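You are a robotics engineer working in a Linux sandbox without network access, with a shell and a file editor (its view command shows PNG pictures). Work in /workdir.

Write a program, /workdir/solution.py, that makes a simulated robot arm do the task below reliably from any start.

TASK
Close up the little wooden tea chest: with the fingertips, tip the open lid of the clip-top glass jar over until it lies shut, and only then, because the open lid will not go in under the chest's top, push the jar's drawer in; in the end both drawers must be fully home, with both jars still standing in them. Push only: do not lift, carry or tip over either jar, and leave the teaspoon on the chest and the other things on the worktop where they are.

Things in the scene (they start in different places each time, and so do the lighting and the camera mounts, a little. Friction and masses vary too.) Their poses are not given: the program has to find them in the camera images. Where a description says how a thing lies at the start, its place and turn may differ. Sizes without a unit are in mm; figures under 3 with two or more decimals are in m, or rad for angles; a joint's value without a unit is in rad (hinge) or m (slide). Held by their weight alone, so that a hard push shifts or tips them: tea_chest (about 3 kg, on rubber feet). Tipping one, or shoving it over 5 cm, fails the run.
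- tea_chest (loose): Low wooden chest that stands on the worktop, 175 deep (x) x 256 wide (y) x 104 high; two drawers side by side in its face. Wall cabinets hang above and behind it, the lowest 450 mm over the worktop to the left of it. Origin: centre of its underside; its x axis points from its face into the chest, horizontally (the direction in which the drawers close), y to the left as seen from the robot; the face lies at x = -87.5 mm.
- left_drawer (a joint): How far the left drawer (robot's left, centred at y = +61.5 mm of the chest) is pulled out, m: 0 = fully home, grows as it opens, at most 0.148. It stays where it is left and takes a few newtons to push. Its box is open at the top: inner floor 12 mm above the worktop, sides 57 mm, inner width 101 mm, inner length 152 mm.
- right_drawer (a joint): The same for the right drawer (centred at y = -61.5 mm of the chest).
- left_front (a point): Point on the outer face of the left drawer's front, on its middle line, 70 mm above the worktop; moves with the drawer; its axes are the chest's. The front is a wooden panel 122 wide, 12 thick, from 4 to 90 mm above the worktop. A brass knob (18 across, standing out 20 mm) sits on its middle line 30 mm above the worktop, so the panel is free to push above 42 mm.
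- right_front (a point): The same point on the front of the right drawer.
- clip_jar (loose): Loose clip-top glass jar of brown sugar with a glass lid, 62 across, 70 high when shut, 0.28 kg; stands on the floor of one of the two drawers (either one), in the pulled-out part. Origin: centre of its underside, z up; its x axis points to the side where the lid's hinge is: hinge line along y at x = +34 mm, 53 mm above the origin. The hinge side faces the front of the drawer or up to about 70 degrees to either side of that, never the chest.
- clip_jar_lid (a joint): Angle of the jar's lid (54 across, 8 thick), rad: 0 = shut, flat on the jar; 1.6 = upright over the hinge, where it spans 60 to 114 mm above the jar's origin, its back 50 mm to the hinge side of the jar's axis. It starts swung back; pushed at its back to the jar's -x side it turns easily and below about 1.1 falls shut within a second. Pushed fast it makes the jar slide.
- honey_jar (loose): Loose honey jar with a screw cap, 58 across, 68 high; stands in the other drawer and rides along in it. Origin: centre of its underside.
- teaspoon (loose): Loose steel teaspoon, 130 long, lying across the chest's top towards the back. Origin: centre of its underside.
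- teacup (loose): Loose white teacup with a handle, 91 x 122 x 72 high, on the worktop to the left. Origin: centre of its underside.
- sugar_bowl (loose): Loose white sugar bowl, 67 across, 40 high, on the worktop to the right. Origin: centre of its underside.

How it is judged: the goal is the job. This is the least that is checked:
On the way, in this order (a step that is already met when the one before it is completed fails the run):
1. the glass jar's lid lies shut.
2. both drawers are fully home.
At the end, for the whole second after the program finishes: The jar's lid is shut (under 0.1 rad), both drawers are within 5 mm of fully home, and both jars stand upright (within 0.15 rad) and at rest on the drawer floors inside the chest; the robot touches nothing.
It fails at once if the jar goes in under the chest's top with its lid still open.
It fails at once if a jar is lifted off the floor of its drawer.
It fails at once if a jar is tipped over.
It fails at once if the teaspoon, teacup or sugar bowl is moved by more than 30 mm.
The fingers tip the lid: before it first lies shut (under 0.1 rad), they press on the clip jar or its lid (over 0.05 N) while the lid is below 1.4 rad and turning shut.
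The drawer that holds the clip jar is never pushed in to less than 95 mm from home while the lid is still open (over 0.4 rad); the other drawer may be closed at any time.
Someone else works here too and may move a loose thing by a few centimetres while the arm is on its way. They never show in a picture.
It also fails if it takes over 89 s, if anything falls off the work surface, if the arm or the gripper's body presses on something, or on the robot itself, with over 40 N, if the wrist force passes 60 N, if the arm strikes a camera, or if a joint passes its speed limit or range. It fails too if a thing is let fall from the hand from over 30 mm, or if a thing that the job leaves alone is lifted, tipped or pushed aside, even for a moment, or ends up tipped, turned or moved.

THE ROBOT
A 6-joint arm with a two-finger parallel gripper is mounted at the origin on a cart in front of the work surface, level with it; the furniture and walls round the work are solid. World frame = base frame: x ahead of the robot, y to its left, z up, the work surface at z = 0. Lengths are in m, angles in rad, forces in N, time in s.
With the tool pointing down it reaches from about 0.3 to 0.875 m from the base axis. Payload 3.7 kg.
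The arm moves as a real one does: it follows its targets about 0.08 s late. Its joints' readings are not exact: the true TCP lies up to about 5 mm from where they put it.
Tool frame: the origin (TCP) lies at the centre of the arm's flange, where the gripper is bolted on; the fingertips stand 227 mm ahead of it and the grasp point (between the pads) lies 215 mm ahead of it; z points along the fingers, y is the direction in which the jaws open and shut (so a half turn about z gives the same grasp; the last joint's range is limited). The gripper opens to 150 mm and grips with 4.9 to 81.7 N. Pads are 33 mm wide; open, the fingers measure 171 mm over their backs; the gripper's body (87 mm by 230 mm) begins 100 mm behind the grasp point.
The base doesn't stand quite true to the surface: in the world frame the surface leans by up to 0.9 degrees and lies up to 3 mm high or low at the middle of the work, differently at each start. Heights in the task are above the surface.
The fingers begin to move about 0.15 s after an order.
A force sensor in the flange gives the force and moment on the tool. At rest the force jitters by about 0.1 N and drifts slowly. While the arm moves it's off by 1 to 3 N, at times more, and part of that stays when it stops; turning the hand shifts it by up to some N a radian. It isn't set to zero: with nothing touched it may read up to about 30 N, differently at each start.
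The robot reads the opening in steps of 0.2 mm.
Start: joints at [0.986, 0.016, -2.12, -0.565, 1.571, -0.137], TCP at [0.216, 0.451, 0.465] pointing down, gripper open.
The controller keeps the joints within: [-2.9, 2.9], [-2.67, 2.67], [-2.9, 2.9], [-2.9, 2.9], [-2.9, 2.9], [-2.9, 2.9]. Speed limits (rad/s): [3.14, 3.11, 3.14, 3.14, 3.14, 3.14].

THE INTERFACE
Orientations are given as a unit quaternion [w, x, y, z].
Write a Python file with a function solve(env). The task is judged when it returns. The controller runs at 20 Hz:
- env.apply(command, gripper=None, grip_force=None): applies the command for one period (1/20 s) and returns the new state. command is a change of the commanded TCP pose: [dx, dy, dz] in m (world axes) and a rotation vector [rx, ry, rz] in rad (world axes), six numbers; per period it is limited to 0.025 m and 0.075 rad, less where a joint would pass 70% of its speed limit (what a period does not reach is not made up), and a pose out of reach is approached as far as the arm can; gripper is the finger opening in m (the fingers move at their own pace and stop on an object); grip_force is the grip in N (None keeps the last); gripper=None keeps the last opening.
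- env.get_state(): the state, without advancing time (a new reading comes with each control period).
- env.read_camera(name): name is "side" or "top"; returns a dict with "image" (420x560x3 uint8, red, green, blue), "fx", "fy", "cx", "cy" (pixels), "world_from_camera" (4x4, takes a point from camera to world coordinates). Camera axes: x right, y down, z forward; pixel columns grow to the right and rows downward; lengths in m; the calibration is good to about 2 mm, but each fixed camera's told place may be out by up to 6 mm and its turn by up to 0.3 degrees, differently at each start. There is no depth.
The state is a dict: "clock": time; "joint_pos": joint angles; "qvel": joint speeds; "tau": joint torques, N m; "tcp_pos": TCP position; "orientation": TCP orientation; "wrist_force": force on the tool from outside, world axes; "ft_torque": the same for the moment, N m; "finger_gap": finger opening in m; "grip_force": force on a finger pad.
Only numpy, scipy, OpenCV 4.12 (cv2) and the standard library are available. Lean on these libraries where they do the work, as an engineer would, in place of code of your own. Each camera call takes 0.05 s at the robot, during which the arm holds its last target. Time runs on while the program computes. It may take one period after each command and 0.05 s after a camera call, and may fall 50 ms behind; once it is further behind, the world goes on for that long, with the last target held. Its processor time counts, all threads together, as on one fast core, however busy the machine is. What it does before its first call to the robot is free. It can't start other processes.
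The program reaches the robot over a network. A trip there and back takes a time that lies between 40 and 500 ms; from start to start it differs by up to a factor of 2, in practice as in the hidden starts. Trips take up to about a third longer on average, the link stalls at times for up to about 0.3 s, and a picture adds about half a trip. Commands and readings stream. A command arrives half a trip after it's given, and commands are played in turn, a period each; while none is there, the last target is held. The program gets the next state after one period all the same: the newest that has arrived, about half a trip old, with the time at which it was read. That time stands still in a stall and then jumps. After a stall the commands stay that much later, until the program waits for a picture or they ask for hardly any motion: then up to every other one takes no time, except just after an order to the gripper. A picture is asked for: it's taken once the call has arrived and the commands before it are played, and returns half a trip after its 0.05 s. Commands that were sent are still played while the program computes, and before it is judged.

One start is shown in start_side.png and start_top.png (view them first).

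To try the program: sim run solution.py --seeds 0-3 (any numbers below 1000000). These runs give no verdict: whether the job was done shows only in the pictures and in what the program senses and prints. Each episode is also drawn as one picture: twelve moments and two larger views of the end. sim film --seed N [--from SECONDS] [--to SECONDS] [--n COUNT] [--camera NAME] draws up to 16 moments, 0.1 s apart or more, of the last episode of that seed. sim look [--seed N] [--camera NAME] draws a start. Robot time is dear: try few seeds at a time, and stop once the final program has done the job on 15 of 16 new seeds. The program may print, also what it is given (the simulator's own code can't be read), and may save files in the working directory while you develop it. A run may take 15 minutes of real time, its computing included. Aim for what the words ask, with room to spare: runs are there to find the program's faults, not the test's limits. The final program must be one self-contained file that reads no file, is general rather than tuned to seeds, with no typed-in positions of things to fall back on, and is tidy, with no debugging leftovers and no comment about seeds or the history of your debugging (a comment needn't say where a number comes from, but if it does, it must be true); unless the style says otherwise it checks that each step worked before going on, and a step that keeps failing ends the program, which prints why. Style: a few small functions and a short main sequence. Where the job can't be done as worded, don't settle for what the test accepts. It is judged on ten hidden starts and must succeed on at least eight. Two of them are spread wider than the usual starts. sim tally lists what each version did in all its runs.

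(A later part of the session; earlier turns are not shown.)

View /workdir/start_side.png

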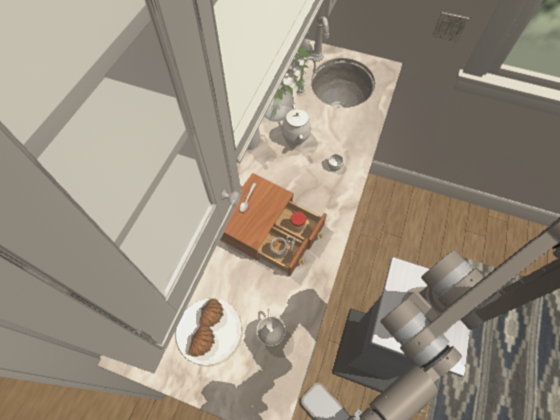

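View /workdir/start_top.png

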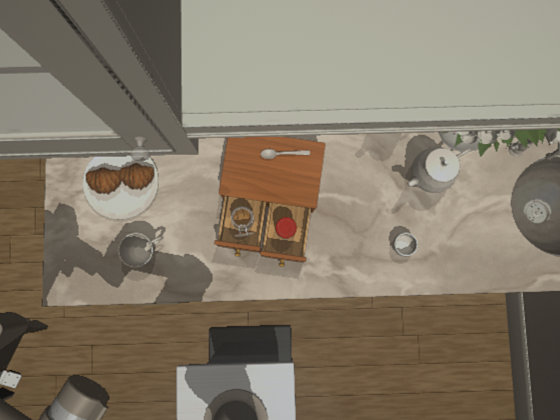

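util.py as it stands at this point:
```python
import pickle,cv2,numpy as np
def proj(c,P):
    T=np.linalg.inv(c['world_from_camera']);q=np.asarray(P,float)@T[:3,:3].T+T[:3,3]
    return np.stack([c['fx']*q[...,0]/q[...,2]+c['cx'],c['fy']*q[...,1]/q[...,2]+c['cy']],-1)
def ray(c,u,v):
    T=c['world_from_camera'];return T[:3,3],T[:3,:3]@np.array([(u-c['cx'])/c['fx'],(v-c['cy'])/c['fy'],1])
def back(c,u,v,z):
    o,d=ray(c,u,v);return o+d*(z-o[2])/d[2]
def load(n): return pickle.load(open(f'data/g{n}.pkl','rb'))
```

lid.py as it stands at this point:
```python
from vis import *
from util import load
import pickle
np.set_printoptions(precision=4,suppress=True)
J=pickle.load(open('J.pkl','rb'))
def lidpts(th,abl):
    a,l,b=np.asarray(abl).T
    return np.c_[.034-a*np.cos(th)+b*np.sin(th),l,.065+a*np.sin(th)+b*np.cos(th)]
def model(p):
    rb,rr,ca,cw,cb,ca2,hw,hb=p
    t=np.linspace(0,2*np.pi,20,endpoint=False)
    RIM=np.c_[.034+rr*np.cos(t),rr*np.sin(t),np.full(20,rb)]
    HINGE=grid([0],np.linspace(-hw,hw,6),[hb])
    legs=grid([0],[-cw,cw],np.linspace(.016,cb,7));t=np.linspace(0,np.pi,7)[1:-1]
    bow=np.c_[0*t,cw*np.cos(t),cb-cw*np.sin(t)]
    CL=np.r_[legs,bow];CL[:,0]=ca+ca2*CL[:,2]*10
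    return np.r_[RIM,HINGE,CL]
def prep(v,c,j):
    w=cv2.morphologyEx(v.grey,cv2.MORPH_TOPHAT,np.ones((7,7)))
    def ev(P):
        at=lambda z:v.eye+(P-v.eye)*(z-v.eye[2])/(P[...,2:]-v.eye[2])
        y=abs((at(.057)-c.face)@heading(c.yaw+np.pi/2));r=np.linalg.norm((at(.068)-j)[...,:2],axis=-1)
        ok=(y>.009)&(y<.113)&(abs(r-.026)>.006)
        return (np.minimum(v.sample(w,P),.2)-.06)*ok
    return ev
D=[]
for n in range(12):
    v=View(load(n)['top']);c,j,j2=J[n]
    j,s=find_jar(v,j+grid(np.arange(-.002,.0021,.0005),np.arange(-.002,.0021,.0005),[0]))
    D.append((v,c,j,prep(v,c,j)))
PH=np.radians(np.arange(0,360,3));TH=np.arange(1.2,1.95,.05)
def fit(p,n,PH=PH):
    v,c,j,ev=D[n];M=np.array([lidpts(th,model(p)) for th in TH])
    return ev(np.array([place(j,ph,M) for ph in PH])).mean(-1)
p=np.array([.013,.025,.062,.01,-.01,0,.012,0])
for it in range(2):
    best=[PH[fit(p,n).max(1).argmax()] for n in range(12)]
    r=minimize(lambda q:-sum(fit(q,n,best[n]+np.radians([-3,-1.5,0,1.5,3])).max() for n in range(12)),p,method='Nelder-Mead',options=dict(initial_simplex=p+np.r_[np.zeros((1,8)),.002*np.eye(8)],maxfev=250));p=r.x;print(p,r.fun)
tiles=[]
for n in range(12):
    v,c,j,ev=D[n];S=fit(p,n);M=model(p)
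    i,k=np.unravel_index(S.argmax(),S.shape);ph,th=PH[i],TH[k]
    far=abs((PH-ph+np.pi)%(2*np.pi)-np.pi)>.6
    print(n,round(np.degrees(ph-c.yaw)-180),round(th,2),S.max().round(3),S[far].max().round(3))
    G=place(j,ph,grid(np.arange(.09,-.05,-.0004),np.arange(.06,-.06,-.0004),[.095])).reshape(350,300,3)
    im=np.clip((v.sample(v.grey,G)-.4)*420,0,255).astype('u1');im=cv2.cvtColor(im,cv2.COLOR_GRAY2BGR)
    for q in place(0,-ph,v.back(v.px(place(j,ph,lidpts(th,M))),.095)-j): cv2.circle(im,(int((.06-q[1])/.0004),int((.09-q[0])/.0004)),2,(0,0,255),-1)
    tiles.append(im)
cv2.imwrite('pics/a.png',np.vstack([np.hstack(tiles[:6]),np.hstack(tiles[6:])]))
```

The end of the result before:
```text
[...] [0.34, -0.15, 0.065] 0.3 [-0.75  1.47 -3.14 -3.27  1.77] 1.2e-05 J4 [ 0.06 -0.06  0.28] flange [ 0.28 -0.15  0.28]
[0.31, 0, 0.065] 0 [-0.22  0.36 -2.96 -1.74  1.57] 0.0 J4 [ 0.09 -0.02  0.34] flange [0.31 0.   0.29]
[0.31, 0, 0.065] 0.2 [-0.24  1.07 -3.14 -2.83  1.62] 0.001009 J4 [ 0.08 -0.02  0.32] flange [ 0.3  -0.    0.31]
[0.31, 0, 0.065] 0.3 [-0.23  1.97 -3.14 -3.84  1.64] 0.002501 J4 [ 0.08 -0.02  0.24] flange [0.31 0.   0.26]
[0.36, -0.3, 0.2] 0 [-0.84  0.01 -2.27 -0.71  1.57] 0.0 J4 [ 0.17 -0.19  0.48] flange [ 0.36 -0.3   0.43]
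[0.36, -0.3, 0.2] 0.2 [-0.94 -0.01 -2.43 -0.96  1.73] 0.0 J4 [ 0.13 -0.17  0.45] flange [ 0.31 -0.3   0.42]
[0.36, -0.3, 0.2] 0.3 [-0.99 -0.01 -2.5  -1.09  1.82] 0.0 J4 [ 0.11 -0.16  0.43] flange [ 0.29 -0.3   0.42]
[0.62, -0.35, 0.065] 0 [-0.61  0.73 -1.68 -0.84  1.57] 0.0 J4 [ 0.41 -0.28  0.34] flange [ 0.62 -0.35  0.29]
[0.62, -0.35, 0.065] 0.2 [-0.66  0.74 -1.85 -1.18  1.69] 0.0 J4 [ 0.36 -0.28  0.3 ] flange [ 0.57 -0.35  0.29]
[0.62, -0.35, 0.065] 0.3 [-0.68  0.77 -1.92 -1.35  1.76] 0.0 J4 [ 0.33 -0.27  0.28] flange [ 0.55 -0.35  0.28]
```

```bash
cd /workdir; cat > solution.py <<'E'
"""Close the tea chest: tip the clip jar's lid shut, then push both drawers home.

The top camera locates the chest, the jar and the lid; the wrist force finds the chest's height and
the drawers' stops. All pushing is done with the shut fingers. The chest's frame used here has its
origin on the worktop under the middle of the face. Units: m, rad, N, s.
"""
from types import SimpleNamespace

import cv2
import numpy as np
from scipy.ndimage import map_coordinates
from scipy.optimize import minimize
from scipy.spatial.transform import Rotation

UP = np.array([0.0, 0.0, 1.0])
LEFT, RIGHT = 1, -1
NAMES = {LEFT: "left", RIGHT: "right"}

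CHEST_TOP, CHEST_HALF_WIDTH = 0.104, 0.128
DRAWER_Y, DRAWER_WALL_TOP = 0.0615, 0.057
FRONT_BOTTOM, FRONT_TOP = 0.004, 0.090
RIM_RADIUS, RIM_Z = 0.026, 0.068
HINGE_RADIUS, HINGE_Z = 0.034, 0.065

PERIOD = 0.05
TOOL_LENGTH, FINGER_HALF_WIDTH = 0.227, 0.0165
HOVER_Z, PUSH_Z = 0.16, 0.068
TRIES = 3


class Failure(Exception):
    """A step that cannot be completed."""


# ---------------------------------------------------------------- geometry

def heading(yaw):
    return np.array([np.cos(yaw), np.sin(yaw), 0.0])


def place(origin, yaw, points):
    """Take points from a level frame with the given origin and yaw to the world."""
    return origin + np.asarray(points, float) @ Rotation.from_euler("z", yaw).as_matrix().T


def grid(*axes):
    return np.stack(np.meshgrid(*axes, indexing="ij"), -1).reshape(-1, len(axes))


def circle(radius, z, count=24):
    turn = np.linspace(0, 2 * np.pi, count, endpoint=False)
    return np.c_[radius * np.cos(turn), radius * np.sin(turn), np.full(count, z)]


def lid_model(angle):
    """Points on the lid's glass, hinge wire and clasp, in the jar's frame, heights over the worktop."""
    bow = np.linspace(0, np.pi, 7)[1:-1]
    along, across, out = np.vstack([
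        circle(0.020, 0.010, 20) + [HINGE_RADIUS, 0, 0],
        grid([0], np.linspace(-0.01, 0.01, 6), [-0.001]),
        grid([0.066], [-0.01, 0.01], np.linspace(-0.003, 0.016, 7)),
        np.c_[np.full(5, 0.066), 0.01 * np.cos(bow), -0.003 - 0.01 * np.sin(bow)]]).T
    cos, sin = np.cos(angle), np.sin(angle)
    return np.c_[HINGE_RADIUS - along * cos + out * sin, across, HINGE_Z + along * sin + out * cos]


# ---------------------------------------------------------------- vision

class View:
    """A picture from the top camera, as two colour ratios that shadows hardly change."""

    def __init__(self, shot):
        pose = shot["world_from_camera"]
        self.eye, self.axes = pose[:3, 3], pose[:3, :3]
        self.focal, self.centre = np.array([shot["fx"], shot["fy"]]), np.array([shot["cx"], shot["cy"]])
        red, green, blue = cv2.split(shot["image"].astype(np.float32) + 4)
        self.redness = np.log(red / green)  # high on the chest's outer wood
        self.greyness = blue / red          # high on glass, wire and the worktop

    def sample(self, image, points):
        local = (points - self.eye) @ self.axes
        pixels = local[..., :2] / local[..., 2:] * self.focal + self.centre
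        return map_coordinates(image, [pixels[..., 1], pixels[..., 0]], order=1, mode="nearest")

    def at_height(self, points, z):
        """Where the lines of sight through the points cross the height z."""
        rays = points - self.eye
        return self.eye + rays * (z - self.eye[2]) / rays[..., 2:]

    def unproject(self, pixels, z):
        rays = np.c_[(pixels - self.centre) / self.focal, np.ones(len(pixels))] @ self.axes.T
        return self.at_height(self.eye + rays, z)


def outline_contrast(view, wood, points, normal, bottom):
    """Mean step from wood to background along an upright face: at its foot if it is in sight, else its top."""
    points = points.copy()
    points[(view.eye - points) @ normal > 0, 2] = bottom
    return (view.sample(wood, points - 0.003 * normal) - view.sample(wood, points + 0.003 * normal)).mean(-1)


def rough_chest(view):
    """Face position and yaw of the largest patch of red wood, and a picture that is 1 on that wood."""
    redness = np.where(view.redness < 0.8, view.redness, 0)  # leaves out the honey jar's cap
    u, v = cv2.minMaxLoc(cv2.blur(redness, (45, 45)))[3]
    level = np.median(redness[max(v - 20, 0):v + 20, max(u - 20, 0):u + 20])
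    disc = cv2.getStructuringElement(cv2.MORPH_ELLIPSE, (15, 15))
    mask = cv2.morphologyEx((abs(redness - level) < 0.08).astype(np.uint8), cv2.MORPH_OPEN, disc)
    patches = cv2.findContours(mask, cv2.RETR_EXTERNAL, cv2.CHAIN_APPROX_NONE)[0]
    if not patches:
        raise Failure("the chest is not in sight")
    outline = view.unproject(max(patches, key=cv2.contourArea)[:, 0], CHEST_TOP)
    turn = cv2.minAreaRect(outline[:, :2].astype(np.float32))[2]
    yaw = np.radians((turn + 45) % 90 - 45)
    x, y, _ = place(0, -yaw, outline).T
    wood = cv2.GaussianBlur(np.clip(view.redness / level, 0, 1), (0, 0), 0.8)
    return place(0, yaw, [np.percentile(x, 10), (y.min() + y.max()) / 2, 0]), yaw, wood


def find_chest(view, shut=()):
    """The chest's face, yaw and how far each drawer is out; `shut` lists the drawers known to be home."""
    face, yaw, wood = rough_chest(view)

    def misfit(pose):
        origin, turn = np.array([pose[0], pose[1], 0]), pose[2]
        contrast = 0
        for side in (LEFT, RIGHT):
            front = place(origin, turn, grid([0], side * np.linspace(0.015, 0.11, 20), [CHEST_TOP]))
            flank = place(origin, turn, grid(np.linspace(0.01, 0.11, 20), [side * CHEST_HALF_WIDTH], [CHEST_TOP]))
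            contrast += outline_contrast(view, wood, front, -heading(turn), FRONT_BOTTOM if side in shut else FRONT_TOP)
            contrast += outline_contrast(view, wood, flank, side * heading(turn + np.pi / 2), 0.003)
        return -contrast / 4

    start = min((np.r_[(face + shift * heading(yaw))[:2], yaw] for shift in np.arange(-0.02, 0.03, 0.003)), key=misfit)
    simplex = start + np.vstack([np.zeros(3), np.diag([0.004, 0.004, 0.04])])
    fit = minimize(misfit, start, method="Nelder-Mead", options=dict(initial_simplex=simplex, xatol=5e-4, fatol=1e-3))
    if fit.fun > -0.25:
        raise Failure("the red wood in the picture does not have the chest's outline")
    chest = SimpleNamespace(face=np.array([*fit.x[:2], 0]), yaw=fit.x[2], pull={}, fit=-fit.fun)
    pulls = np.arange(-0.01, 0.16, 0.001)
    for side in (LEFT, RIGHT):
        beside_knob = side * DRAWER_Y + np.r_[-0.05:-0.015:8j, 0.015:0.05:8j]
        fronts = place(chest.face, chest.yaw, grid(-pulls, beside_knob, [FRONT_TOP])).reshape(len(pulls), -1, 3)
        chest.pull[side] = pulls[outline_contrast(view, wood, fronts, -heading(chest.yaw), FRONT_BOTTOM).argmax()]
    return chest


def find_jar(view, chest):
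    """The clip jar's axis, found as a grey ring on the wood of a drawer."""
    def best(centres):
        inside, rim, outside = (view.sample(view.greyness, centres[:, None] + circle(radius, RIM_Z))
                                for radius in (0.014, RIM_RADIUS, 0.037))
        score = (rim - np.maximum(inside, outside)).mean(1)
        return centres[score.argmax()], score.max()

    depths = np.arange(0.035 - max(chest.pull.values()), -0.015, 0.003)
    axis, _ = best(place(chest.face, chest.yaw, grid(depths, np.arange(-0.09, 0.091, 0.003), [0])))
    nudges = np.linspace(-0.003, 0.003, 9)
    axis, score = best(axis + grid(nudges, nudges, [0]))
    if score < 0.03:
        raise Failure("the clip jar is not in sight")
    return axis, score


def find_lid(view, chest, axis):
    """The direction of the hinge from the jar's axis, and the lid's angle."""
    wires = cv2.morphologyEx(view.greyness, cv2.MORPH_TOPHAT, np.ones((7, 7)))
    yaws, angles = np.radians(np.arange(0, 360, 4)), np.r_[0, 1.1:1.9:9j]
    models = np.array([lid_model(angle) for angle in angles])
    points = np.array([place(axis, yaw, models) for yaw in yaws])
    # The jar's rim and the worktop beside the drawers are grey anyway, so they count neither way.
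    across = abs((view.at_height(points, DRAWER_WALL_TOP) - chest.face) @ heading(chest.yaw + np.pi / 2))
    radius = np.linalg.norm((view.at_height(points, RIM_Z) - axis)[..., :2], axis=-1)
    telling = (abs(across - DRAWER_Y) < 0.052) & (abs(radius - RIM_RADIUS) > 0.006)
    score = ((np.minimum(view.sample(wires, points), 0.2) - 0.06) * telling).mean(-1)
    i, j = np.unravel_index(score.argmax(), score.shape)
    print("lid scores", score.max(0).round(3))
    return yaws[i], angles[j]


# ---------------------------------------------------------------- motion

def settle(env, periods=8):
    """Hold still until the readings have caught up with the arm, and return the state."""
    state = env.get_state()
    until = state["clock"] + periods * PERIOD
    while state["clock"] < until:
        state = env.apply(np.zeros(6))
    return state


def tool_pose(state):
    """Fingertip position and tool rotation."""
    rotation = Rotation.from_quat(np.roll(state["orientation"], -1))
    return state["tcp_pos"] + rotation.apply(TOOL_LENGTH * UP), rotation


def tool_rotation(tip, yaw):
    """Fingers down. Far out the tool leans back, so the tips lead and the wrist clears the wall cabinets."""
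    lean = np.clip(1.5 * (np.hypot(*tip[:2]) - 0.42), 0, 0.2)
    return Rotation.from_euler("xzy", [np.pi, yaw, -lean])


def move(env, goal, yaw, speed=0.2, force=15.0):
    """Move the fingertips straight to the goal; if they meet `force` first, stop and return where."""
    state = env.get_state()
    start, rotation = tool_pose(state)
    turn = (tool_rotation(goal, yaw) * rotation.inv()).as_rotvec()
    count = int(max(np.linalg.norm(goal - start) / speed, np.linalg.norm(turn) / 0.7) / PERIOD) + 6
    pace = np.minimum(np.minimum(np.arange(count) + 1, np.arange(count, 0, -1)), 6)
    shares = np.r_[0, np.cumsum(pace)][:, None] / pace.sum()
    flange = start + shares * (goal - start) - (Rotation.from_rotvec(shares * turn) * rotation).apply(TOOL_LENGTH * UP)
    unloaded = state["wrist_force"]
    for command in np.diff(np.c_[flange, shares * turn], axis=0):
        clock = state["clock"]
        state = env.apply(command)
        while state["clock"] == clock:  # the link has stalled: do not move blind
            state = env.apply(np.zeros(6))
        if np.linalg.norm(state["wrist_force"] - unloaded) > force:
            settle(env)
            return tool_pose(state)[0]
    settle(env)
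    return None


def travel(env, goal, yaw, speed=0.2):
    """A move on which nothing should be met."""
    if move(env, goal, yaw, speed, force=25.0) is not None:
        raise Failure("the hand met something in free space")


def at_z(point, z):
    return np.array([point[0], point[1], z])


def rise(env, yaw, back=0.0):
    """Draw the fingers back by the given offset, then up above the open lid's height."""
    tip = tool_pose(env.get_state())[0] + back
    if np.any(back):
        move(env, tip, yaw, 0.06, force=np.inf)
    move(env, at_z(tip, HOVER_Z), yaw, 0.15, force=np.inf)


def look(env, chest, shut=()):
    """Park the hand out of the camera's way in front of the chest and take a fresh look."""
    travel(env, np.array([0.31, chest.face[1], 0.22]), 0.0, 0.3)
    view = View(env.read_camera("top"))
    return view, find_chest(view, shut)


# ---------------------------------------------------------------- the steps

def feel_height(env, chest):
    """Touch the chest's top near its face; return how much higher than nominal the arm finds it."""
    spot = place(chest.face, chest.yaw, [0.035, -0.04, CHEST_TOP])
    travel(env, at_z(spot, HOVER_Z), 0.0)
    touch = move(env, spot + 0.018 * UP, 0.0, 0.05, force=6.0)
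    if touch is None:
        touch = move(env, spot - 0.012 * UP, 0.0, 0.006, force=4.0)
    rise(env, 0.0)
    print("touch", touch)
    if touch is None or abs(touch[2] - spot[2]) > 0.016:
        return None
    return touch[2] - spot[2]


def tip_lid(env, axis, hinge, z):
    """Come down behind the lid and sweep over the jar at height z, until the lid has fallen."""
    yaw = (hinge + np.pi / 4) % (np.pi / 2) - np.pi / 4  # a flat side of the fingers faces the lid
    behind, near, over = (at_z(axis + reach * heading(hinge), z) for reach in (0.105, 0.085, 0.015))
    travel(env, at_z(behind, HOVER_Z), yaw)
    if move(env, behind, yaw, 0.04, force=5.0) is None:
        move(env, over, yaw, 0.025, force=6.0)
    rise(env, yaw)


def shut_lid(env, chest):
    """Tip the lid until the camera sees it shut; return the chest as last seen and the jar's drawer."""
    height = None
    for attempt in range(TRIES + 1):
        view, chest = look(env, chest)
        if height is None:
            height = feel_height(env, chest)
            continue
        axis, ring = find_jar(view, chest)
        hinge, angle = find_lid(view, chest, axis)
        print(env.get_state()["clock"], chest, axis, ring, hinge, angle)
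        if angle == 0:
            return chest, height
        if attempt < TRIES:
            tip_lid(env, axis, hinge, CHEST_TOP + height + 0.005)
    raise Failure("the lid would not shut")


def push_drawer(env, chest, side, height):
    """Push one drawer against its stop; return how far past the face the fingers stopped, or None."""
    def tip_at(pull):
        return place(chest.face, chest.yaw, [-pull - FINGER_HALF_WIDTH, side * DRAWER_Y, PUSH_Z + height])

    start, depth = tip_at(chest.pull[side] + 0.02), None
    travel(env, at_z(start, HOVER_Z), chest.yaw)
    if move(env, start, chest.yaw, 0.08, force=8.0) is None:
        if move(env, tip_at(0.016), chest.yaw, 0.045, force=15.0) is None:
            stop = move(env, tip_at(-0.02), chest.yaw, 0.006, force=7.0)
            if stop is not None:
                depth = (stop - tip_at(0)) @ heading(chest.yaw)
    rise(env, chest.yaw, back=-0.02 * heading(chest.yaw))
    print(env.get_state()["clock"], NAMES[side], "depth", depth)
    return depth


def solve(env):
    try:
        env.apply(np.zeros(6), gripper=0.0)
        chest = find_chest(View(env.read_camera("top")))
        print(chest)
        chest, height = shut_lid(env, chest)
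        shut = []
        for side in (LEFT, RIGHT):
            push_drawer(env, chest, side, height)
            shut.append(side)
            _, chest = look(env, chest, shut)
            print(chest)
    except Failure as failure:
        print("Stopped:", failure)
E
cat > mkdev.sh <<'E'
#!/bin/bash
# wraps solution.py with a recorder
cat solution.py > dev.py
cat >> dev.py <<'P'

_solve = solve
def solve(env):
    import pickle, os, traceback
    np.set_printoptions(precision=4, suppress=True, legacy='1.25')
    log, pics = [], []
    class E:
        def get_state(s): return env.get_state()
        def apply(s, c, **k):
            st = env.apply(c, **k); log.append((np.array(c), st)); return st
        def read_camera(s, n):
            p = env.read_camera(n); pics.append((env.get_state()['clock'], n, p)); return p
    try: _solve(E())
    finally:
        os.makedirs('logs', exist_ok=True); n = len(os.listdir('logs'))
        pickle.dump((log, pics), open(f'logs/r{n}.pkl', 'wb')); print('log', n, 'q3 min', min(s['joint_pos'][2] for c, s in log).round(2))
P
E
chmod +x mkdev.sh; ./mkdev.sh; time sim run dev.py --seeds 0
```

```text
seed 0: ran (37.02 s, 0.17 s of it while the program computed)
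  peaks (forces smoothed over 0.04 s; joint_speed as a share of its limit): {'wrist_N': 15.92, 'joint_speed': 0.35}
  printed:
    namespace(face=array([ 0.578 , -0.2626,  0.    ]), yaw=-0.20006039346290672, pull={1: 0.14299999999999985, -1: 0.14399999999999985}, fit=0.4701140522956848)
    touch [ 0.6043 -0.3092  0.106 ]
    lid scores [0.047 0.021 0.026 0.039 0.068 0.109 0.09  0.043 0.028 0.029]
    13.6667 namespace(face=array([ 0.5779, -0.2626,  0.    ]), yaw=-0.20028491791621494, pull={1: 0.14299999999999985, -1: 0.14399999999999985}, fit=0.4695401191711426) [ 0.5424 -0.1911  0.    ] 0.2824301 4.049163864626845 1.5
    lid scores [-0.005 -0.014 -0.014 -0.015 -0.011 -0.008 -0.005  0.017 -0.004 -0.004]
    24.375 namespace(face=array([ 0.5779, -0.2626,  0.    ]), yaw=-0.2002398443024085, pull={1: 0.14299999999999985, -1: 0.14399999999999985}, fit=0.4699563980102539) [ 0.5543 -0.2298  0.    ] 0.04125875 2.303834612632515 1.7
    lid scores [-0.005 -0.014 -0.014 -0.015 -0.014 -0.011 -0.007  0.01  -0.003 -0.009]
    35.5917 namespace(face=array([ 0.578 , -0.2626,  0.    ]), yaw=-0.19973871470030463, pull={1: 0.14299999999999985, -1: 0.14399999999999985}, fit=0.4688224792480469) [ 0.5551 -0.2299  0.    ] 0.042336028 2.303834612632515 1.7
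    Stopped: the lid would not shut
    log 0 q3 min -2.54
seed 0 drawn, picture: /workdir/pics/film_14_0.png
1 run

real	0m28.858s
user	0m0.024s
sys	0m0.010s
```

```bash
cd /workdir; cat > show.py <<'E'
import sys
from util import *
log,pics=pickle.load(open(f'logs/r{sys.argv[1]}.pkl','rb'))
x,y=map(float,sys.argv[2:4]);t=[]
for c,n,p in pics:
    u,v=proj(p,[x,y,.07]).astype(int);im=p['image'][v-35:v+35,u-35:u+35];f=im.astype('f4')+4
    g=cv2.cvtColor(np.clip((f[...,2]/f[...,0]-.4)*420,0,255).astype('u1'),cv2.COLOR_GRAY2BGR)
    t.append(cv2.resize(np.vstack([im[...,::-1],g]),None,fx=5,fy=5,interpolation=cv2.INTER_CUBIC))
cv2.imwrite('pics/a.png',np.hstack(t))
E
python3 show.py 0 .5424 -.191; sim film --seed 0 --from 16.5 --to 22 --n 12 --camera side
```

View /workdir/pics/a.png

```text
picture: /workdir/pics/part_0_0.png
```

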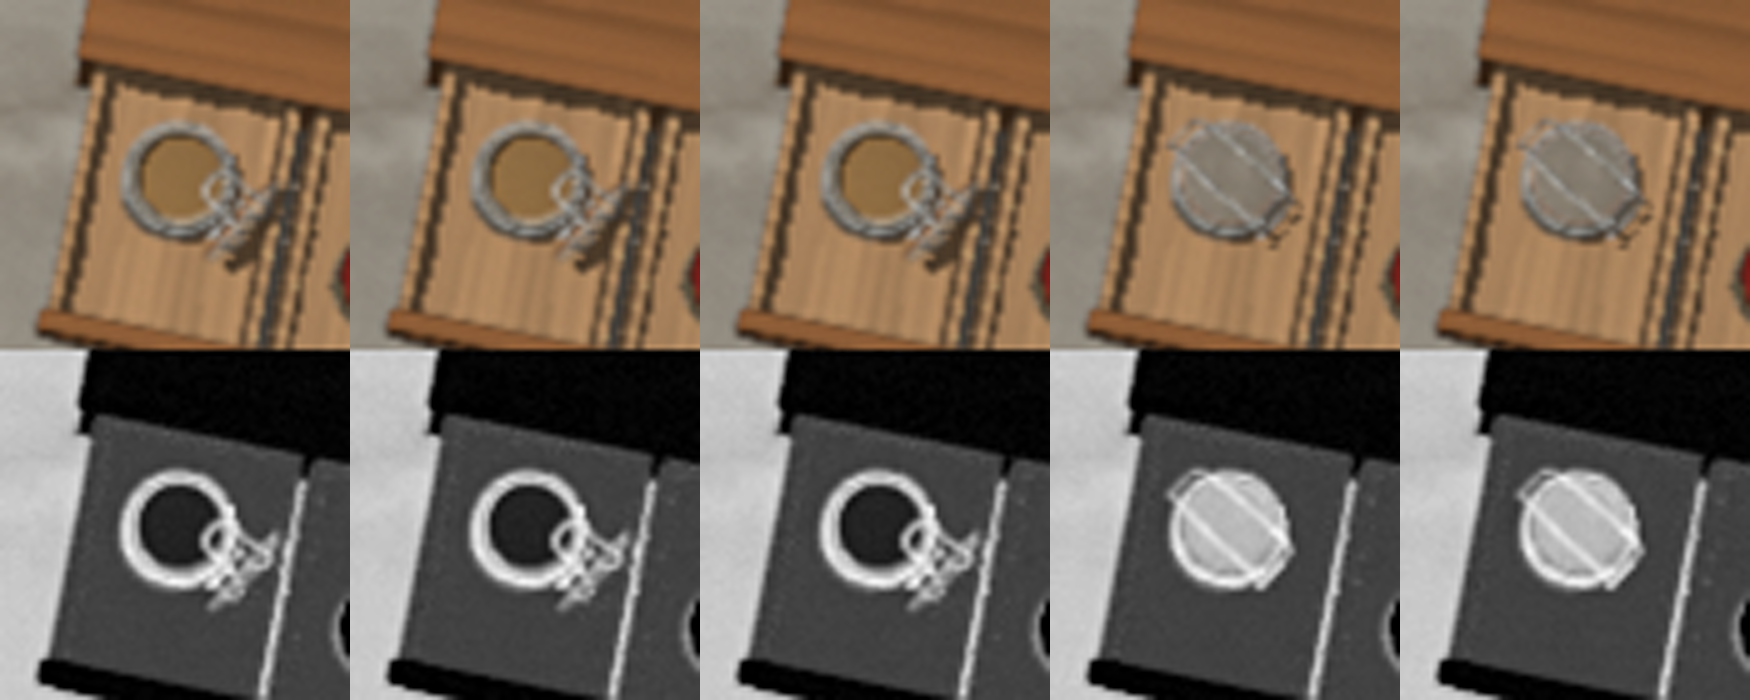

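```bash
cd /workdir; cat > plot.py <<'E'
import sys
from util import *
from scipy.spatial.transform import Rotation as R
log,pics=pickle.load(open(f'logs/r{sys.argv[1]}.pkl','rb'))
t=np.array([s['clock'] for c,s in log]);F=np.array([s['wrist_force'] for c,s in log]);F-=F[len(F)//3]
P=np.array([s['tcp_pos']+R.from_quat(np.roll(s['orientation'],-1)).apply([0,0,.227]) for c,s in log])
W=1900;im=np.full((1000,W,3),255,'u1');X=t/t[-1]*(W-40)+30
for f in range(-25,26,5):cv2.line(im,(30,300-f*11),(W,300-f*11),(220,)*3);cv2.putText(im,str(f),(0,304-f*11),0,.4,(0,0,0))
for k in range(0,int(t[-1]),2):x=int(k/t[-1]*(W-40)+30);cv2.line(im,(x,0),(x,1000),(230,)*3);cv2.putText(im,str(k),(x,610),0,.4,(0,0,0))
for i,c in enumerate([(0,0,255),(0,160,0),(255,0,0)]):
    cv2.polylines(im,[np.c_[X,300-F[:,i]*11].astype('i4')],False,c);cv2.polylines(im,[np.c_[X,880-P[:,i]*380].astype('i4')],False,c)
cv2.imwrite('pics/f.png',im)
if len(sys.argv)>2:
    np.set_printoptions(precision=4,suppress=True)
    for i in np.where((t>float(sys.argv[2]))&(t<float(sys.argv[3])))[0]:print(round(t[i],2),(log[i][0][:3]*1e3).round(2),(P[i]*1e3).round(1),F[i].round(1))
E
python3 plot.py 0 9.6 11.2
```

View /workdir/pics/f.png

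```text
9.61 [ 0.   0.  -0.3] [ 604.1 -309.1  109.6] [-1.6 -0.3  0.4]
9.66 [ 0.   0.  -0.3] [ 604.1 -309.1  109.3] [-1.8 -0.6  0.4]
9.71 [ 0.   0.  -0.3] [ 604.1 -309.1  109. ] [-1.8 -0.4  0.1]
9.76 [ 0.   0.  -0.3] [ 604.1 -309.1  108.7] [-1.7 -0.7  0.3]
9.81 [ 0.   0.  -0.3] [ 604.1 -309.1  108.4] [-1.7 -0.7  0.5]
9.86 [ 0.   0.  -0.3] [ 604.1 -309.1  108.1] [-2.  -0.4  0.5]
9.91 [ 0.   0.  -0.3] [ 604.1 -309.1  107.8] [-1.8 -0.6  0.7]
9.96 [ 0.   0.  -0.3] [ 604.1 -309.1  107.5] [-1.7 -0.8  0.8]
10.01 [ 0.   0.  -0.3] [ 604.1 -309.1  107.2] [-2.  -0.7  0.6]
10.06 [ 0.   0.  -0.3] [ 604.1 -309.1  106.9] [-1.6 -0.1  0.7]
10.11 [ 0.   0.  -0.3] [ 604.1 -309.1  106.6] [-2.  -0.1  0.9]
10.16 [ 0.   0.  -0.3] [ 604.1 -309.1  106.3] [-1.6  0.2  0.9]
10.21 [ 0.   0.  -0.3] [ 604.2 -309.1  106.1] [-2.8  0.6  2.8]
10.26 [ 0.   0.  -0.3] [ 604.3 -309.2  106. ] [-4.7  1.6  5.2]
10.31 [0. 0. 0.] [ 604.3 -309.2  105.9] [-6.3  2.4  7.6]
10.36 [0. 0. 0.] [ 604.4 -309.2  105.9] [-8.2  3.5 10.3]
10.41 [0. 0. 0.] [ 604.4 -309.2  105.8] [-10.2   4.9  12.5]
10.46 [0. 0. 0.] [ 604.4 -309.2  105.8] [-10.5   5.1  13.1]
10.51 [0. 0. 0.] [ 604.4 -309.2  105.8] [-10.4   5.2  12.9]
10.56 [0. 0. 0.] [ 604.4 -309.2  105.8] [-10.6   5.3  12.9]
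10.61 [0. 0. 0.] [ 604.4 -309.2  105.8] [-10.5   5.1  12.6]
10.66 [0. 0. 0.] [ 604.4 -309.2  105.8] [-10.2   5.   12.7]
10.71 [ 0.01 -0.01  1.13] [ 604.4 -309.2  105.8] [-10.5   5.1  12.6]
10.76 [ 0.02 -0.01  2.26] [ 604.4 -309.2  105.8] [-10.5   5.   12.7]
10.81 [ 0.03 -0.02  3.39] [ 604.4 -309.2  105.8] [-10.4   5.1  12.8]
10.86 [ 0.03 -0.03  4.52] [ 604.4 -309.2  105.8] [-8.8  4.2 10.8]
10.91 [ 0.04 -0.03  5.65] [ 604.1 -309.   106.1] [ 0.1 -0.9  1.3]
10.96 [ 0.05 -0.04  6.78] [ 603.4 -308.5  107. ] [-1.1  0.1 -1.4]
11.01 [ 0.05 -0.04  6.78] [ 602.9 -308.1  109.7] [-1.5  0.  -1.7]
11.06 [ 0.05 -0.04  6.78] [ 602.9 -308.2  114.5] [-1.4  0.1 -0.9]
11.11 [ 0.04 -0.03  5.65] [ 603.2 -308.4  121.1] [-2.1 -0.7 -1.4]
11.16 [ 0.03 -0.03  4.52] [ 603.6 -308.6  128.5] [-2.4  0.8 -1.3]
```

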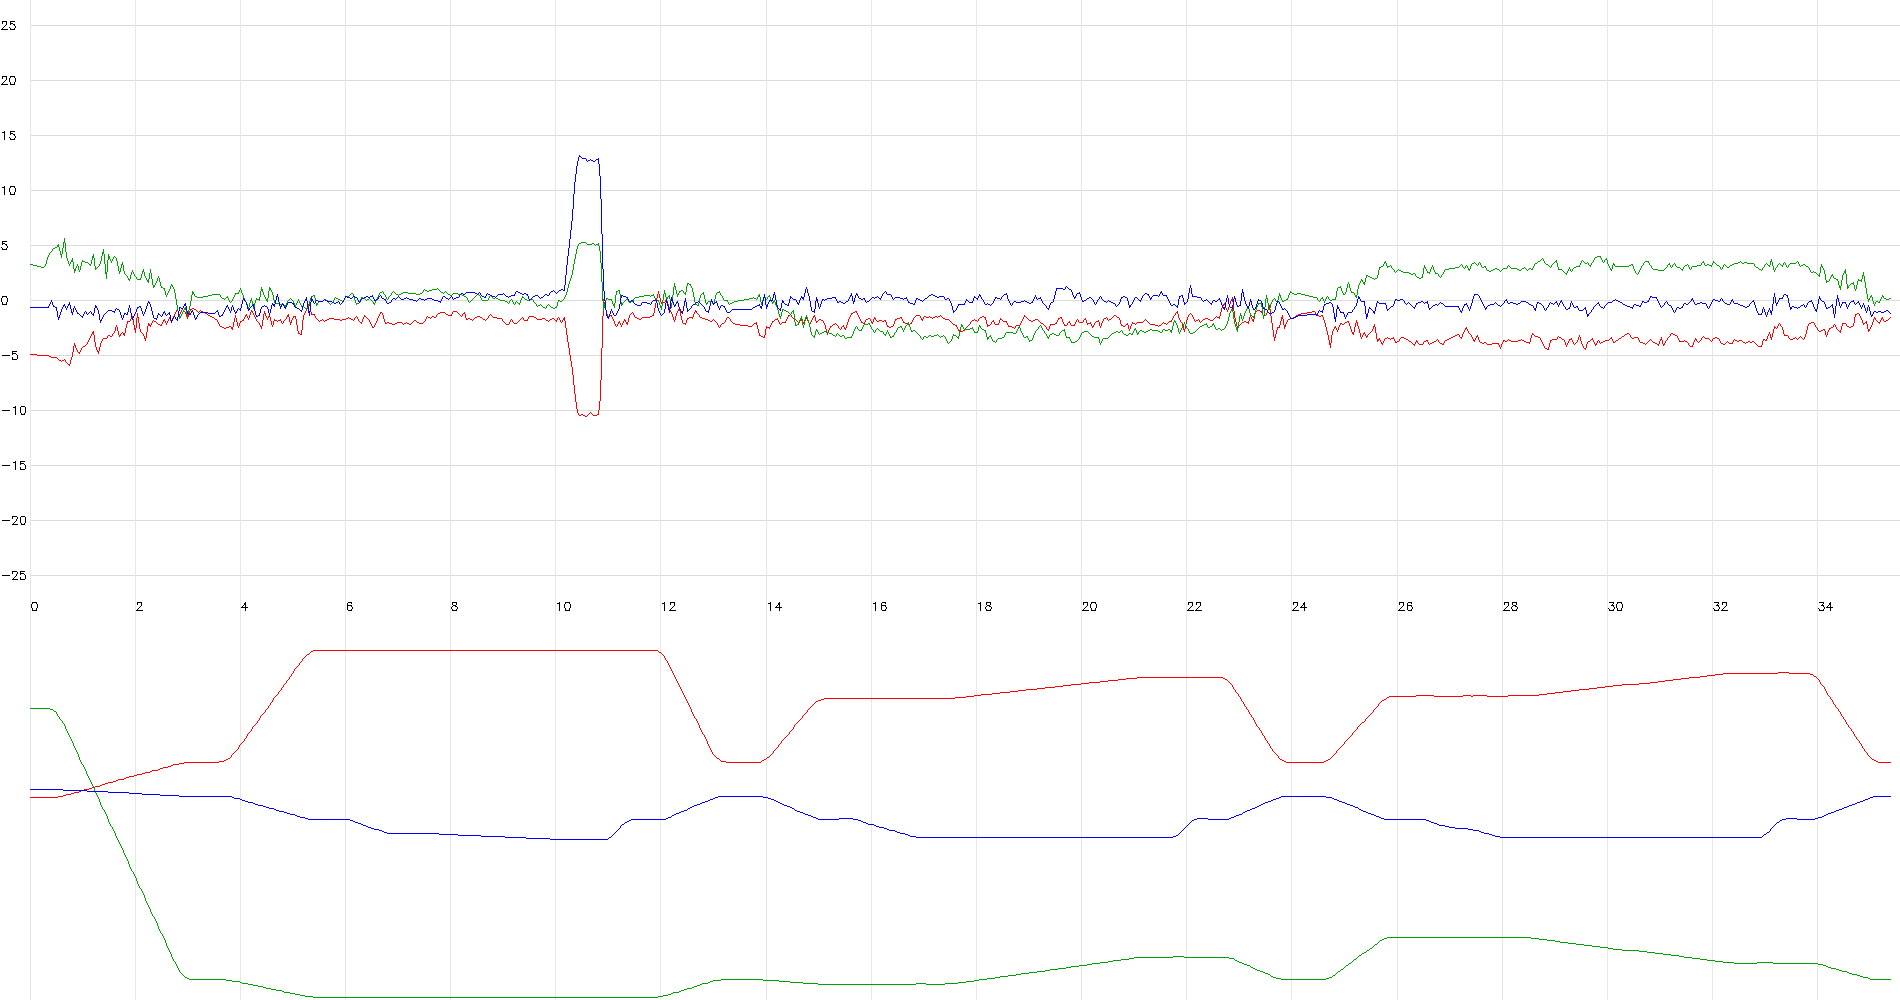

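```bash
cd /workdir; cat > edit.py <<'E'
s=open('solution.py').read()
a=s.index('def find_jar');b=s.index('# ---------------------------------------------------------------- motion')
s=s[:a]+'''def find_jar(view, chest):
    """The clip jar's axis, and whether its lid is shut: open it is a grey ring, shut a grey disc."""
    def greyness(centres, radius):
        return view.sample(view.greyness, centres[..., None, :] + circle(radius, RIM_Z))

    def best(centres):
        score = (greyness(centres, RIM_RADIUS) - greyness(centres, RIM_RADIUS + 0.009)).mean(1)
        return centres[score.argmax()]

    spots = [grid(np.arange(0.03 - pull, -0.01, 0.003), side * DRAWER_Y + np.arange(-0.024, 0.025, 0.003), [0])
             for side, pull in chest.pull.items()]
    nudges = np.linspace(-0.003, 0.003, 9)
    axis = best(best(place(chest.face, chest.yaw, np.vstack(spots))) + grid(nudges, nudges, [0]))
    wood = np.percentile(greyness(axis, RIM_RADIUS + 0.012), 25)
    glass = np.percentile(greyness(axis, RIM_RADIUS), 25) - wood
    if glass < 0.08:
        raise Failure("the clip jar is not in sight")
    mouth = np.percentile(greyness(axis, 0.015), 15) - wood
    print("glass", glass, "mouth", mouth / glass)
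    return axis, mouth > 0.35 * glass


def find_hinge(view, chest, axis):
    """The direction from the jar's axis to the open lid."""
    wires = cv2.morphologyEx(view.greyness, cv2.MORPH_TOPHAT, np.ones((7, 7)))
    yaws = np.radians(np.arange(0, 360, 4))
    models = np.array([lid_model(angle) for angle in np.linspace(1.2, 1.9, 8)])
    points = np.array([place(axis, yaw, models) for yaw in yaws])
    # The jar's rim and the worktop beside the drawers are grey anyway, so they count neither way.
    across = abs((view.at_height(points, DRAWER_WALL_TOP) - chest.face) @ heading(chest.yaw + np.pi / 2))
    radius = np.linalg.norm((view.at_height(points, RIM_Z) - axis)[..., :2], axis=-1)
    telling = (abs(across - DRAWER_Y) < 0.052) & (abs(radius - RIM_RADIUS) > 0.006)
    score = ((np.minimum(view.sample(wires, points), 0.2) - 0.06) * telling).mean(-1).max(-1)
    print("hinge", np.degrees(yaws[score.argmax()] - chest.yaw - np.pi).round(), score.max())
    return yaws[score.argmax()]


'''+s[b:]
a=s.index('# ---------------------------------------------------------------- the steps')
s=s[:a]+'''# ---------------------------------------------------------------- the steps

def feel_height(env, chest):
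    """Touch the chest's top near its face; return how much higher than nominal the arm finds it."""
    for _ in range(TRIES):
        _, chest = look(env, chest)
        spot = place(chest.face, chest.yaw, [0.045, -0.04, CHEST_TOP])
        travel(env, at_z(spot, HOVER_Z), 0.0)
        travel(env, spot + 0.016 * UP, 0.0, 0.06)
        touch = move(env, spot - 0.012 * UP, 0.0, 0.006, force=4.0)
        rise(env, 0.0)
        if touch is not None:
            print("height", touch[2] - CHEST_TOP)
            return touch[2] - CHEST_TOP
    raise Failure("the fingers did not find the chest's top")


def tip_lid(env, chest, axis, hinge, height):
    """Come down well behind the lid and sweep slowly to the jar's axis, just above the woodwork."""
    stroke = axis + np.outer([0.1, 0.015], heading(hinge))
    over_chest = ((stroke - chest.face) @ heading(chest.yaw)).max() > -0.035
    z = height + (CHEST_TOP + 0.004 if over_chest else FRONT_TOP + 0.012)
    yaw = (hinge + np.pi / 4) % (np.pi / 2) - np.pi / 4  # a flat side of the fingers faces the lid
    travel(env, at_z(stroke[0], HOVER_Z), yaw)
    if move(env, at_z(stroke[0], z), yaw, 0.04, force=5.0) is None:
        move(env, at_z(stroke[1], z), yaw, 0.025, force=6.0)
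    rise(env, yaw)


def shut_lid(env, chest, height):
    """Tip the lid until the camera sees it shut; return the chest as last seen."""
    for tries_left in range(TRIES, -1, -1):
        view, chest = look(env, chest)
        axis, is_shut = find_jar(view, chest)
        print(env.get_state()["clock"], chest, axis)
        if is_shut:
            return chest
        if tries_left:
            tip_lid(env, chest, axis, find_hinge(view, chest, axis), height)
    raise Failure("the lid would not shut")


def push_drawer(env, chest, side, height):
    """Push one drawer in, creeping the last stretch; True if it met a firm stop about the chest's face."""
    def tip_at(pull):
        return place(chest.face, chest.yaw, [-pull - FINGER_HALF_WIDTH, side * DRAWER_Y, PUSH_Z + height])

    start = tip_at(chest.pull[side] + 0.022)
    travel(env, at_z(start, FRONT_TOP + height + 0.012), chest.yaw)
    home = (move(env, start, chest.yaw, 0.014, force=5.0) is None
            and move(env, tip_at(0.016), chest.yaw, 0.045, force=15.0) is None
            and (stop := move(env, tip_at(-0.02), chest.yaw, 0.006, force=8.0)) is not None)
    print(env.get_state()["clock"], NAMES[side], "depth", home and (stop - tip_at(0)) @ heading(chest.yaw))
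    rise(env, chest.yaw, back=-0.02 * heading(chest.yaw))
    return home


def shut_drawers(env, chest, height):
    """Push each drawer until both the wrist and the camera find it home."""
    shut = set()
    for _ in range(TRIES + 1):
        side = RIGHT if LEFT in shut else LEFT
        if push_drawer(env, chest, side, height):
            shut.add(side)
        _, chest = look(env, chest, shut)
        print(chest)
        shut = {side for side in shut if chest.pull[side] < 0.004}
        if shut == {LEFT, RIGHT}:
            return
    raise Failure("a drawer would not go home")


def solve(env):
    try:
        env.apply(np.zeros(6), gripper=0.0)
        chest = find_chest(View(env.read_camera("top")))
        print(chest)
        height = feel_height(env, chest)
        chest = shut_lid(env, chest, height)
        shut_drawers(env, chest, height)
        print("Done: the lid is shut and both drawers are home.")
    except Failure as failure:
        print("Stopped:", failure)
'''
open('solution.py','w').write(s)
E
python3 edit.py; cat > off.py <<'E'
from solution import *
from util import load
import pickle
for n in range(12):
    v=View(load(n)['top']);c=find_chest(v);print(n,v.eye.round(3),end=' ');a,sh=find_jar(v,c);print('   ',sh,place(0,-c.yaw,a-c.face).round(3),end=' ');find_hinge(v,c,a)
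for _,_,p in pickle.load(open('logs/r0.pkl','rb'))[1]:
    v=View(p);c=find_chest(v);print(find_jar(v,c))
E
python3 off.py; ./mkdev.sh; sim run dev.py --seeds 2; python3 plot.py 1
```

View /workdir/pics/f.png

```text
0 [ 0.383 -0.106  1.395] glass 0.2908392 mouth -0.25753093
    False [-0.049  0.062  0.   ] hinge 59.0 0.101304024
1 [ 0.4   -0.104  1.389] glass 0.2923702 mouth -0.20375673
    False [-0.048  0.061  0.   ] hinge -66.0 0.110858515
2 [ 0.365 -0.127  1.415] glass 0.23306996 mouth -0.276575
    False [-0.076  0.064  0.   ] hinge 170.0 0.0908796
3 [ 0.363 -0.119  1.406] glass 0.29516804 mouth -0.27738586
    False [-0.05  -0.059  0.   ] hinge -54.0 0.11221359
4 [ 0.397 -0.103  1.388] glass 0.2626834 mouth -0.386598
    False [-0.047  0.058  0.   ] hinge 6.0 0.07097718
5 [ 0.36  -0.125  1.413] glass 0.22603375 mouth -0.69290024
    False [-0.049  0.058  0.   ] hinge 69.0 0.07626613
6 [ 0.382 -0.129  1.419] glass 0.19640589 mouth -0.43930462
    False [-0.053 -0.057  0.   ] hinge -49.0 0.1075746
7 [ 0.374 -0.113  1.384] glass 0.31498194 mouth -0.18109043
    False [-0.042 -0.059  0.   ] hinge -46.0 0.08778869
8 [ 0.366 -0.098  1.406] glass 0.2696793 mouth -0.5094315
    False [-0.043 -0.063  0.   ] hinge -3.0 0.076793514
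9 [ 0.371 -0.104  1.412] glass 0.25485498 mouth -0.21797848
    False [-0.05  -0.062  0.   ] hinge -6.0 0.116841435
10 [ 0.387 -0.118  1.421] glass 0.27037108 mouth -0.20000115
    False [-0.047 -0.061  0.   ] hinge 68.0 0.068347886
11 [ 0.352 -0.101  1.381] glass 0.2786448 mouth -0.24363406
    False [-0.053  0.059  0.   ] hinge 15.0 0.1199972
glass 0.2918377 mouth -0.24349631
(array([ 0.54198777, -0.19239995,  0.        ]), np.False_)
glass 0.28920686 mouth -0.26234385
(array([ 0.54190652, -0.19237113,  0.        ]), np.False_)
glass 0.29097444 mouth -0.24732581
(array([ 0.54189599, -0.19236488,  0.        ]), np.False_)
glass 0.30420595 mouth 0.95070744
(array([ 0.53962883, -0.19159923,  0.        ]), np.True_)
glass 0.3049522 mouth 0.9405748
(array([ 0.53966179, -0.19169378,  0.        ]), np.True_)
seed 2: ran (75.1 s, 0.07 s of it while the program computed)
  peaks (forces smoothed over 0.04 s; joint_speed as a share of its limit): {'wrist_N': 21.83, 'joint_speed': 0.33}
  printed:
    namespace(face=array([ 0.6208, -0.0849,  0.    ]), yaw=-0.16732107436171823, pull={1: 0.13799999999999987, -1: 0.13999999999999987}, fit=0.44068625569343567)
    height 0.0003743146164572747
    glass 0.23020858 mouth -0.27766302
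    13.4667 namespace(face=array([ 0.6207, -0.085 ,  0.    ]), yaw=-0.16660843931337854, pull={1: 0.13799999999999987, -1: 0.13999999999999987}, fit=0.4416649639606476) [ 0.5567 -0.0089  0.    ]
    hinge 170.0 0.09172217
    glass 0.29828763 mouth 1.0005931
    24.8833 namespace(face=array([ 0.6208, -0.0849,  0.    ]), yaw=-0.16772817682225455, pull={1: 0.13799999999999987, -1: 0.13999999999999987}, fit=0.44123542308807373) [ 0.5524 -0.0086  0.    ]
    40.4833 left depth False
    namespace(face=array([ 0.6306, -0.0853,  0.    ]), yaw=-0.22939838605569776, pull={1: -0.01, -1: 0.1159999999999999}, fit=0.3996139466762543)
    55.525 left depth 0.006265756316626882
    namespace(face=array([ 0.6489, -0.0921,  0.    ]), yaw=-0.18857306460563505, pull={1: 0.0009999999999999905, -1: 0.13799999999999987}, fit=0.4258647859096527)
    69.4167 right depth -0.015221943584159328
    namespace(face=array([ 0.6456, -0.0889,  0.    ]), yaw=-0.2330889977979233, pull={1: -8.673617379884035e-18, -1: -8.673617379884035e-18}, fit=0.5393868684768677)
    Done: the lid is shut and both drawers are home.
    log 1 q3 min -2.57
seed 2 drawn, picture: /workdir/pics/film_15_2.png
1 run
```

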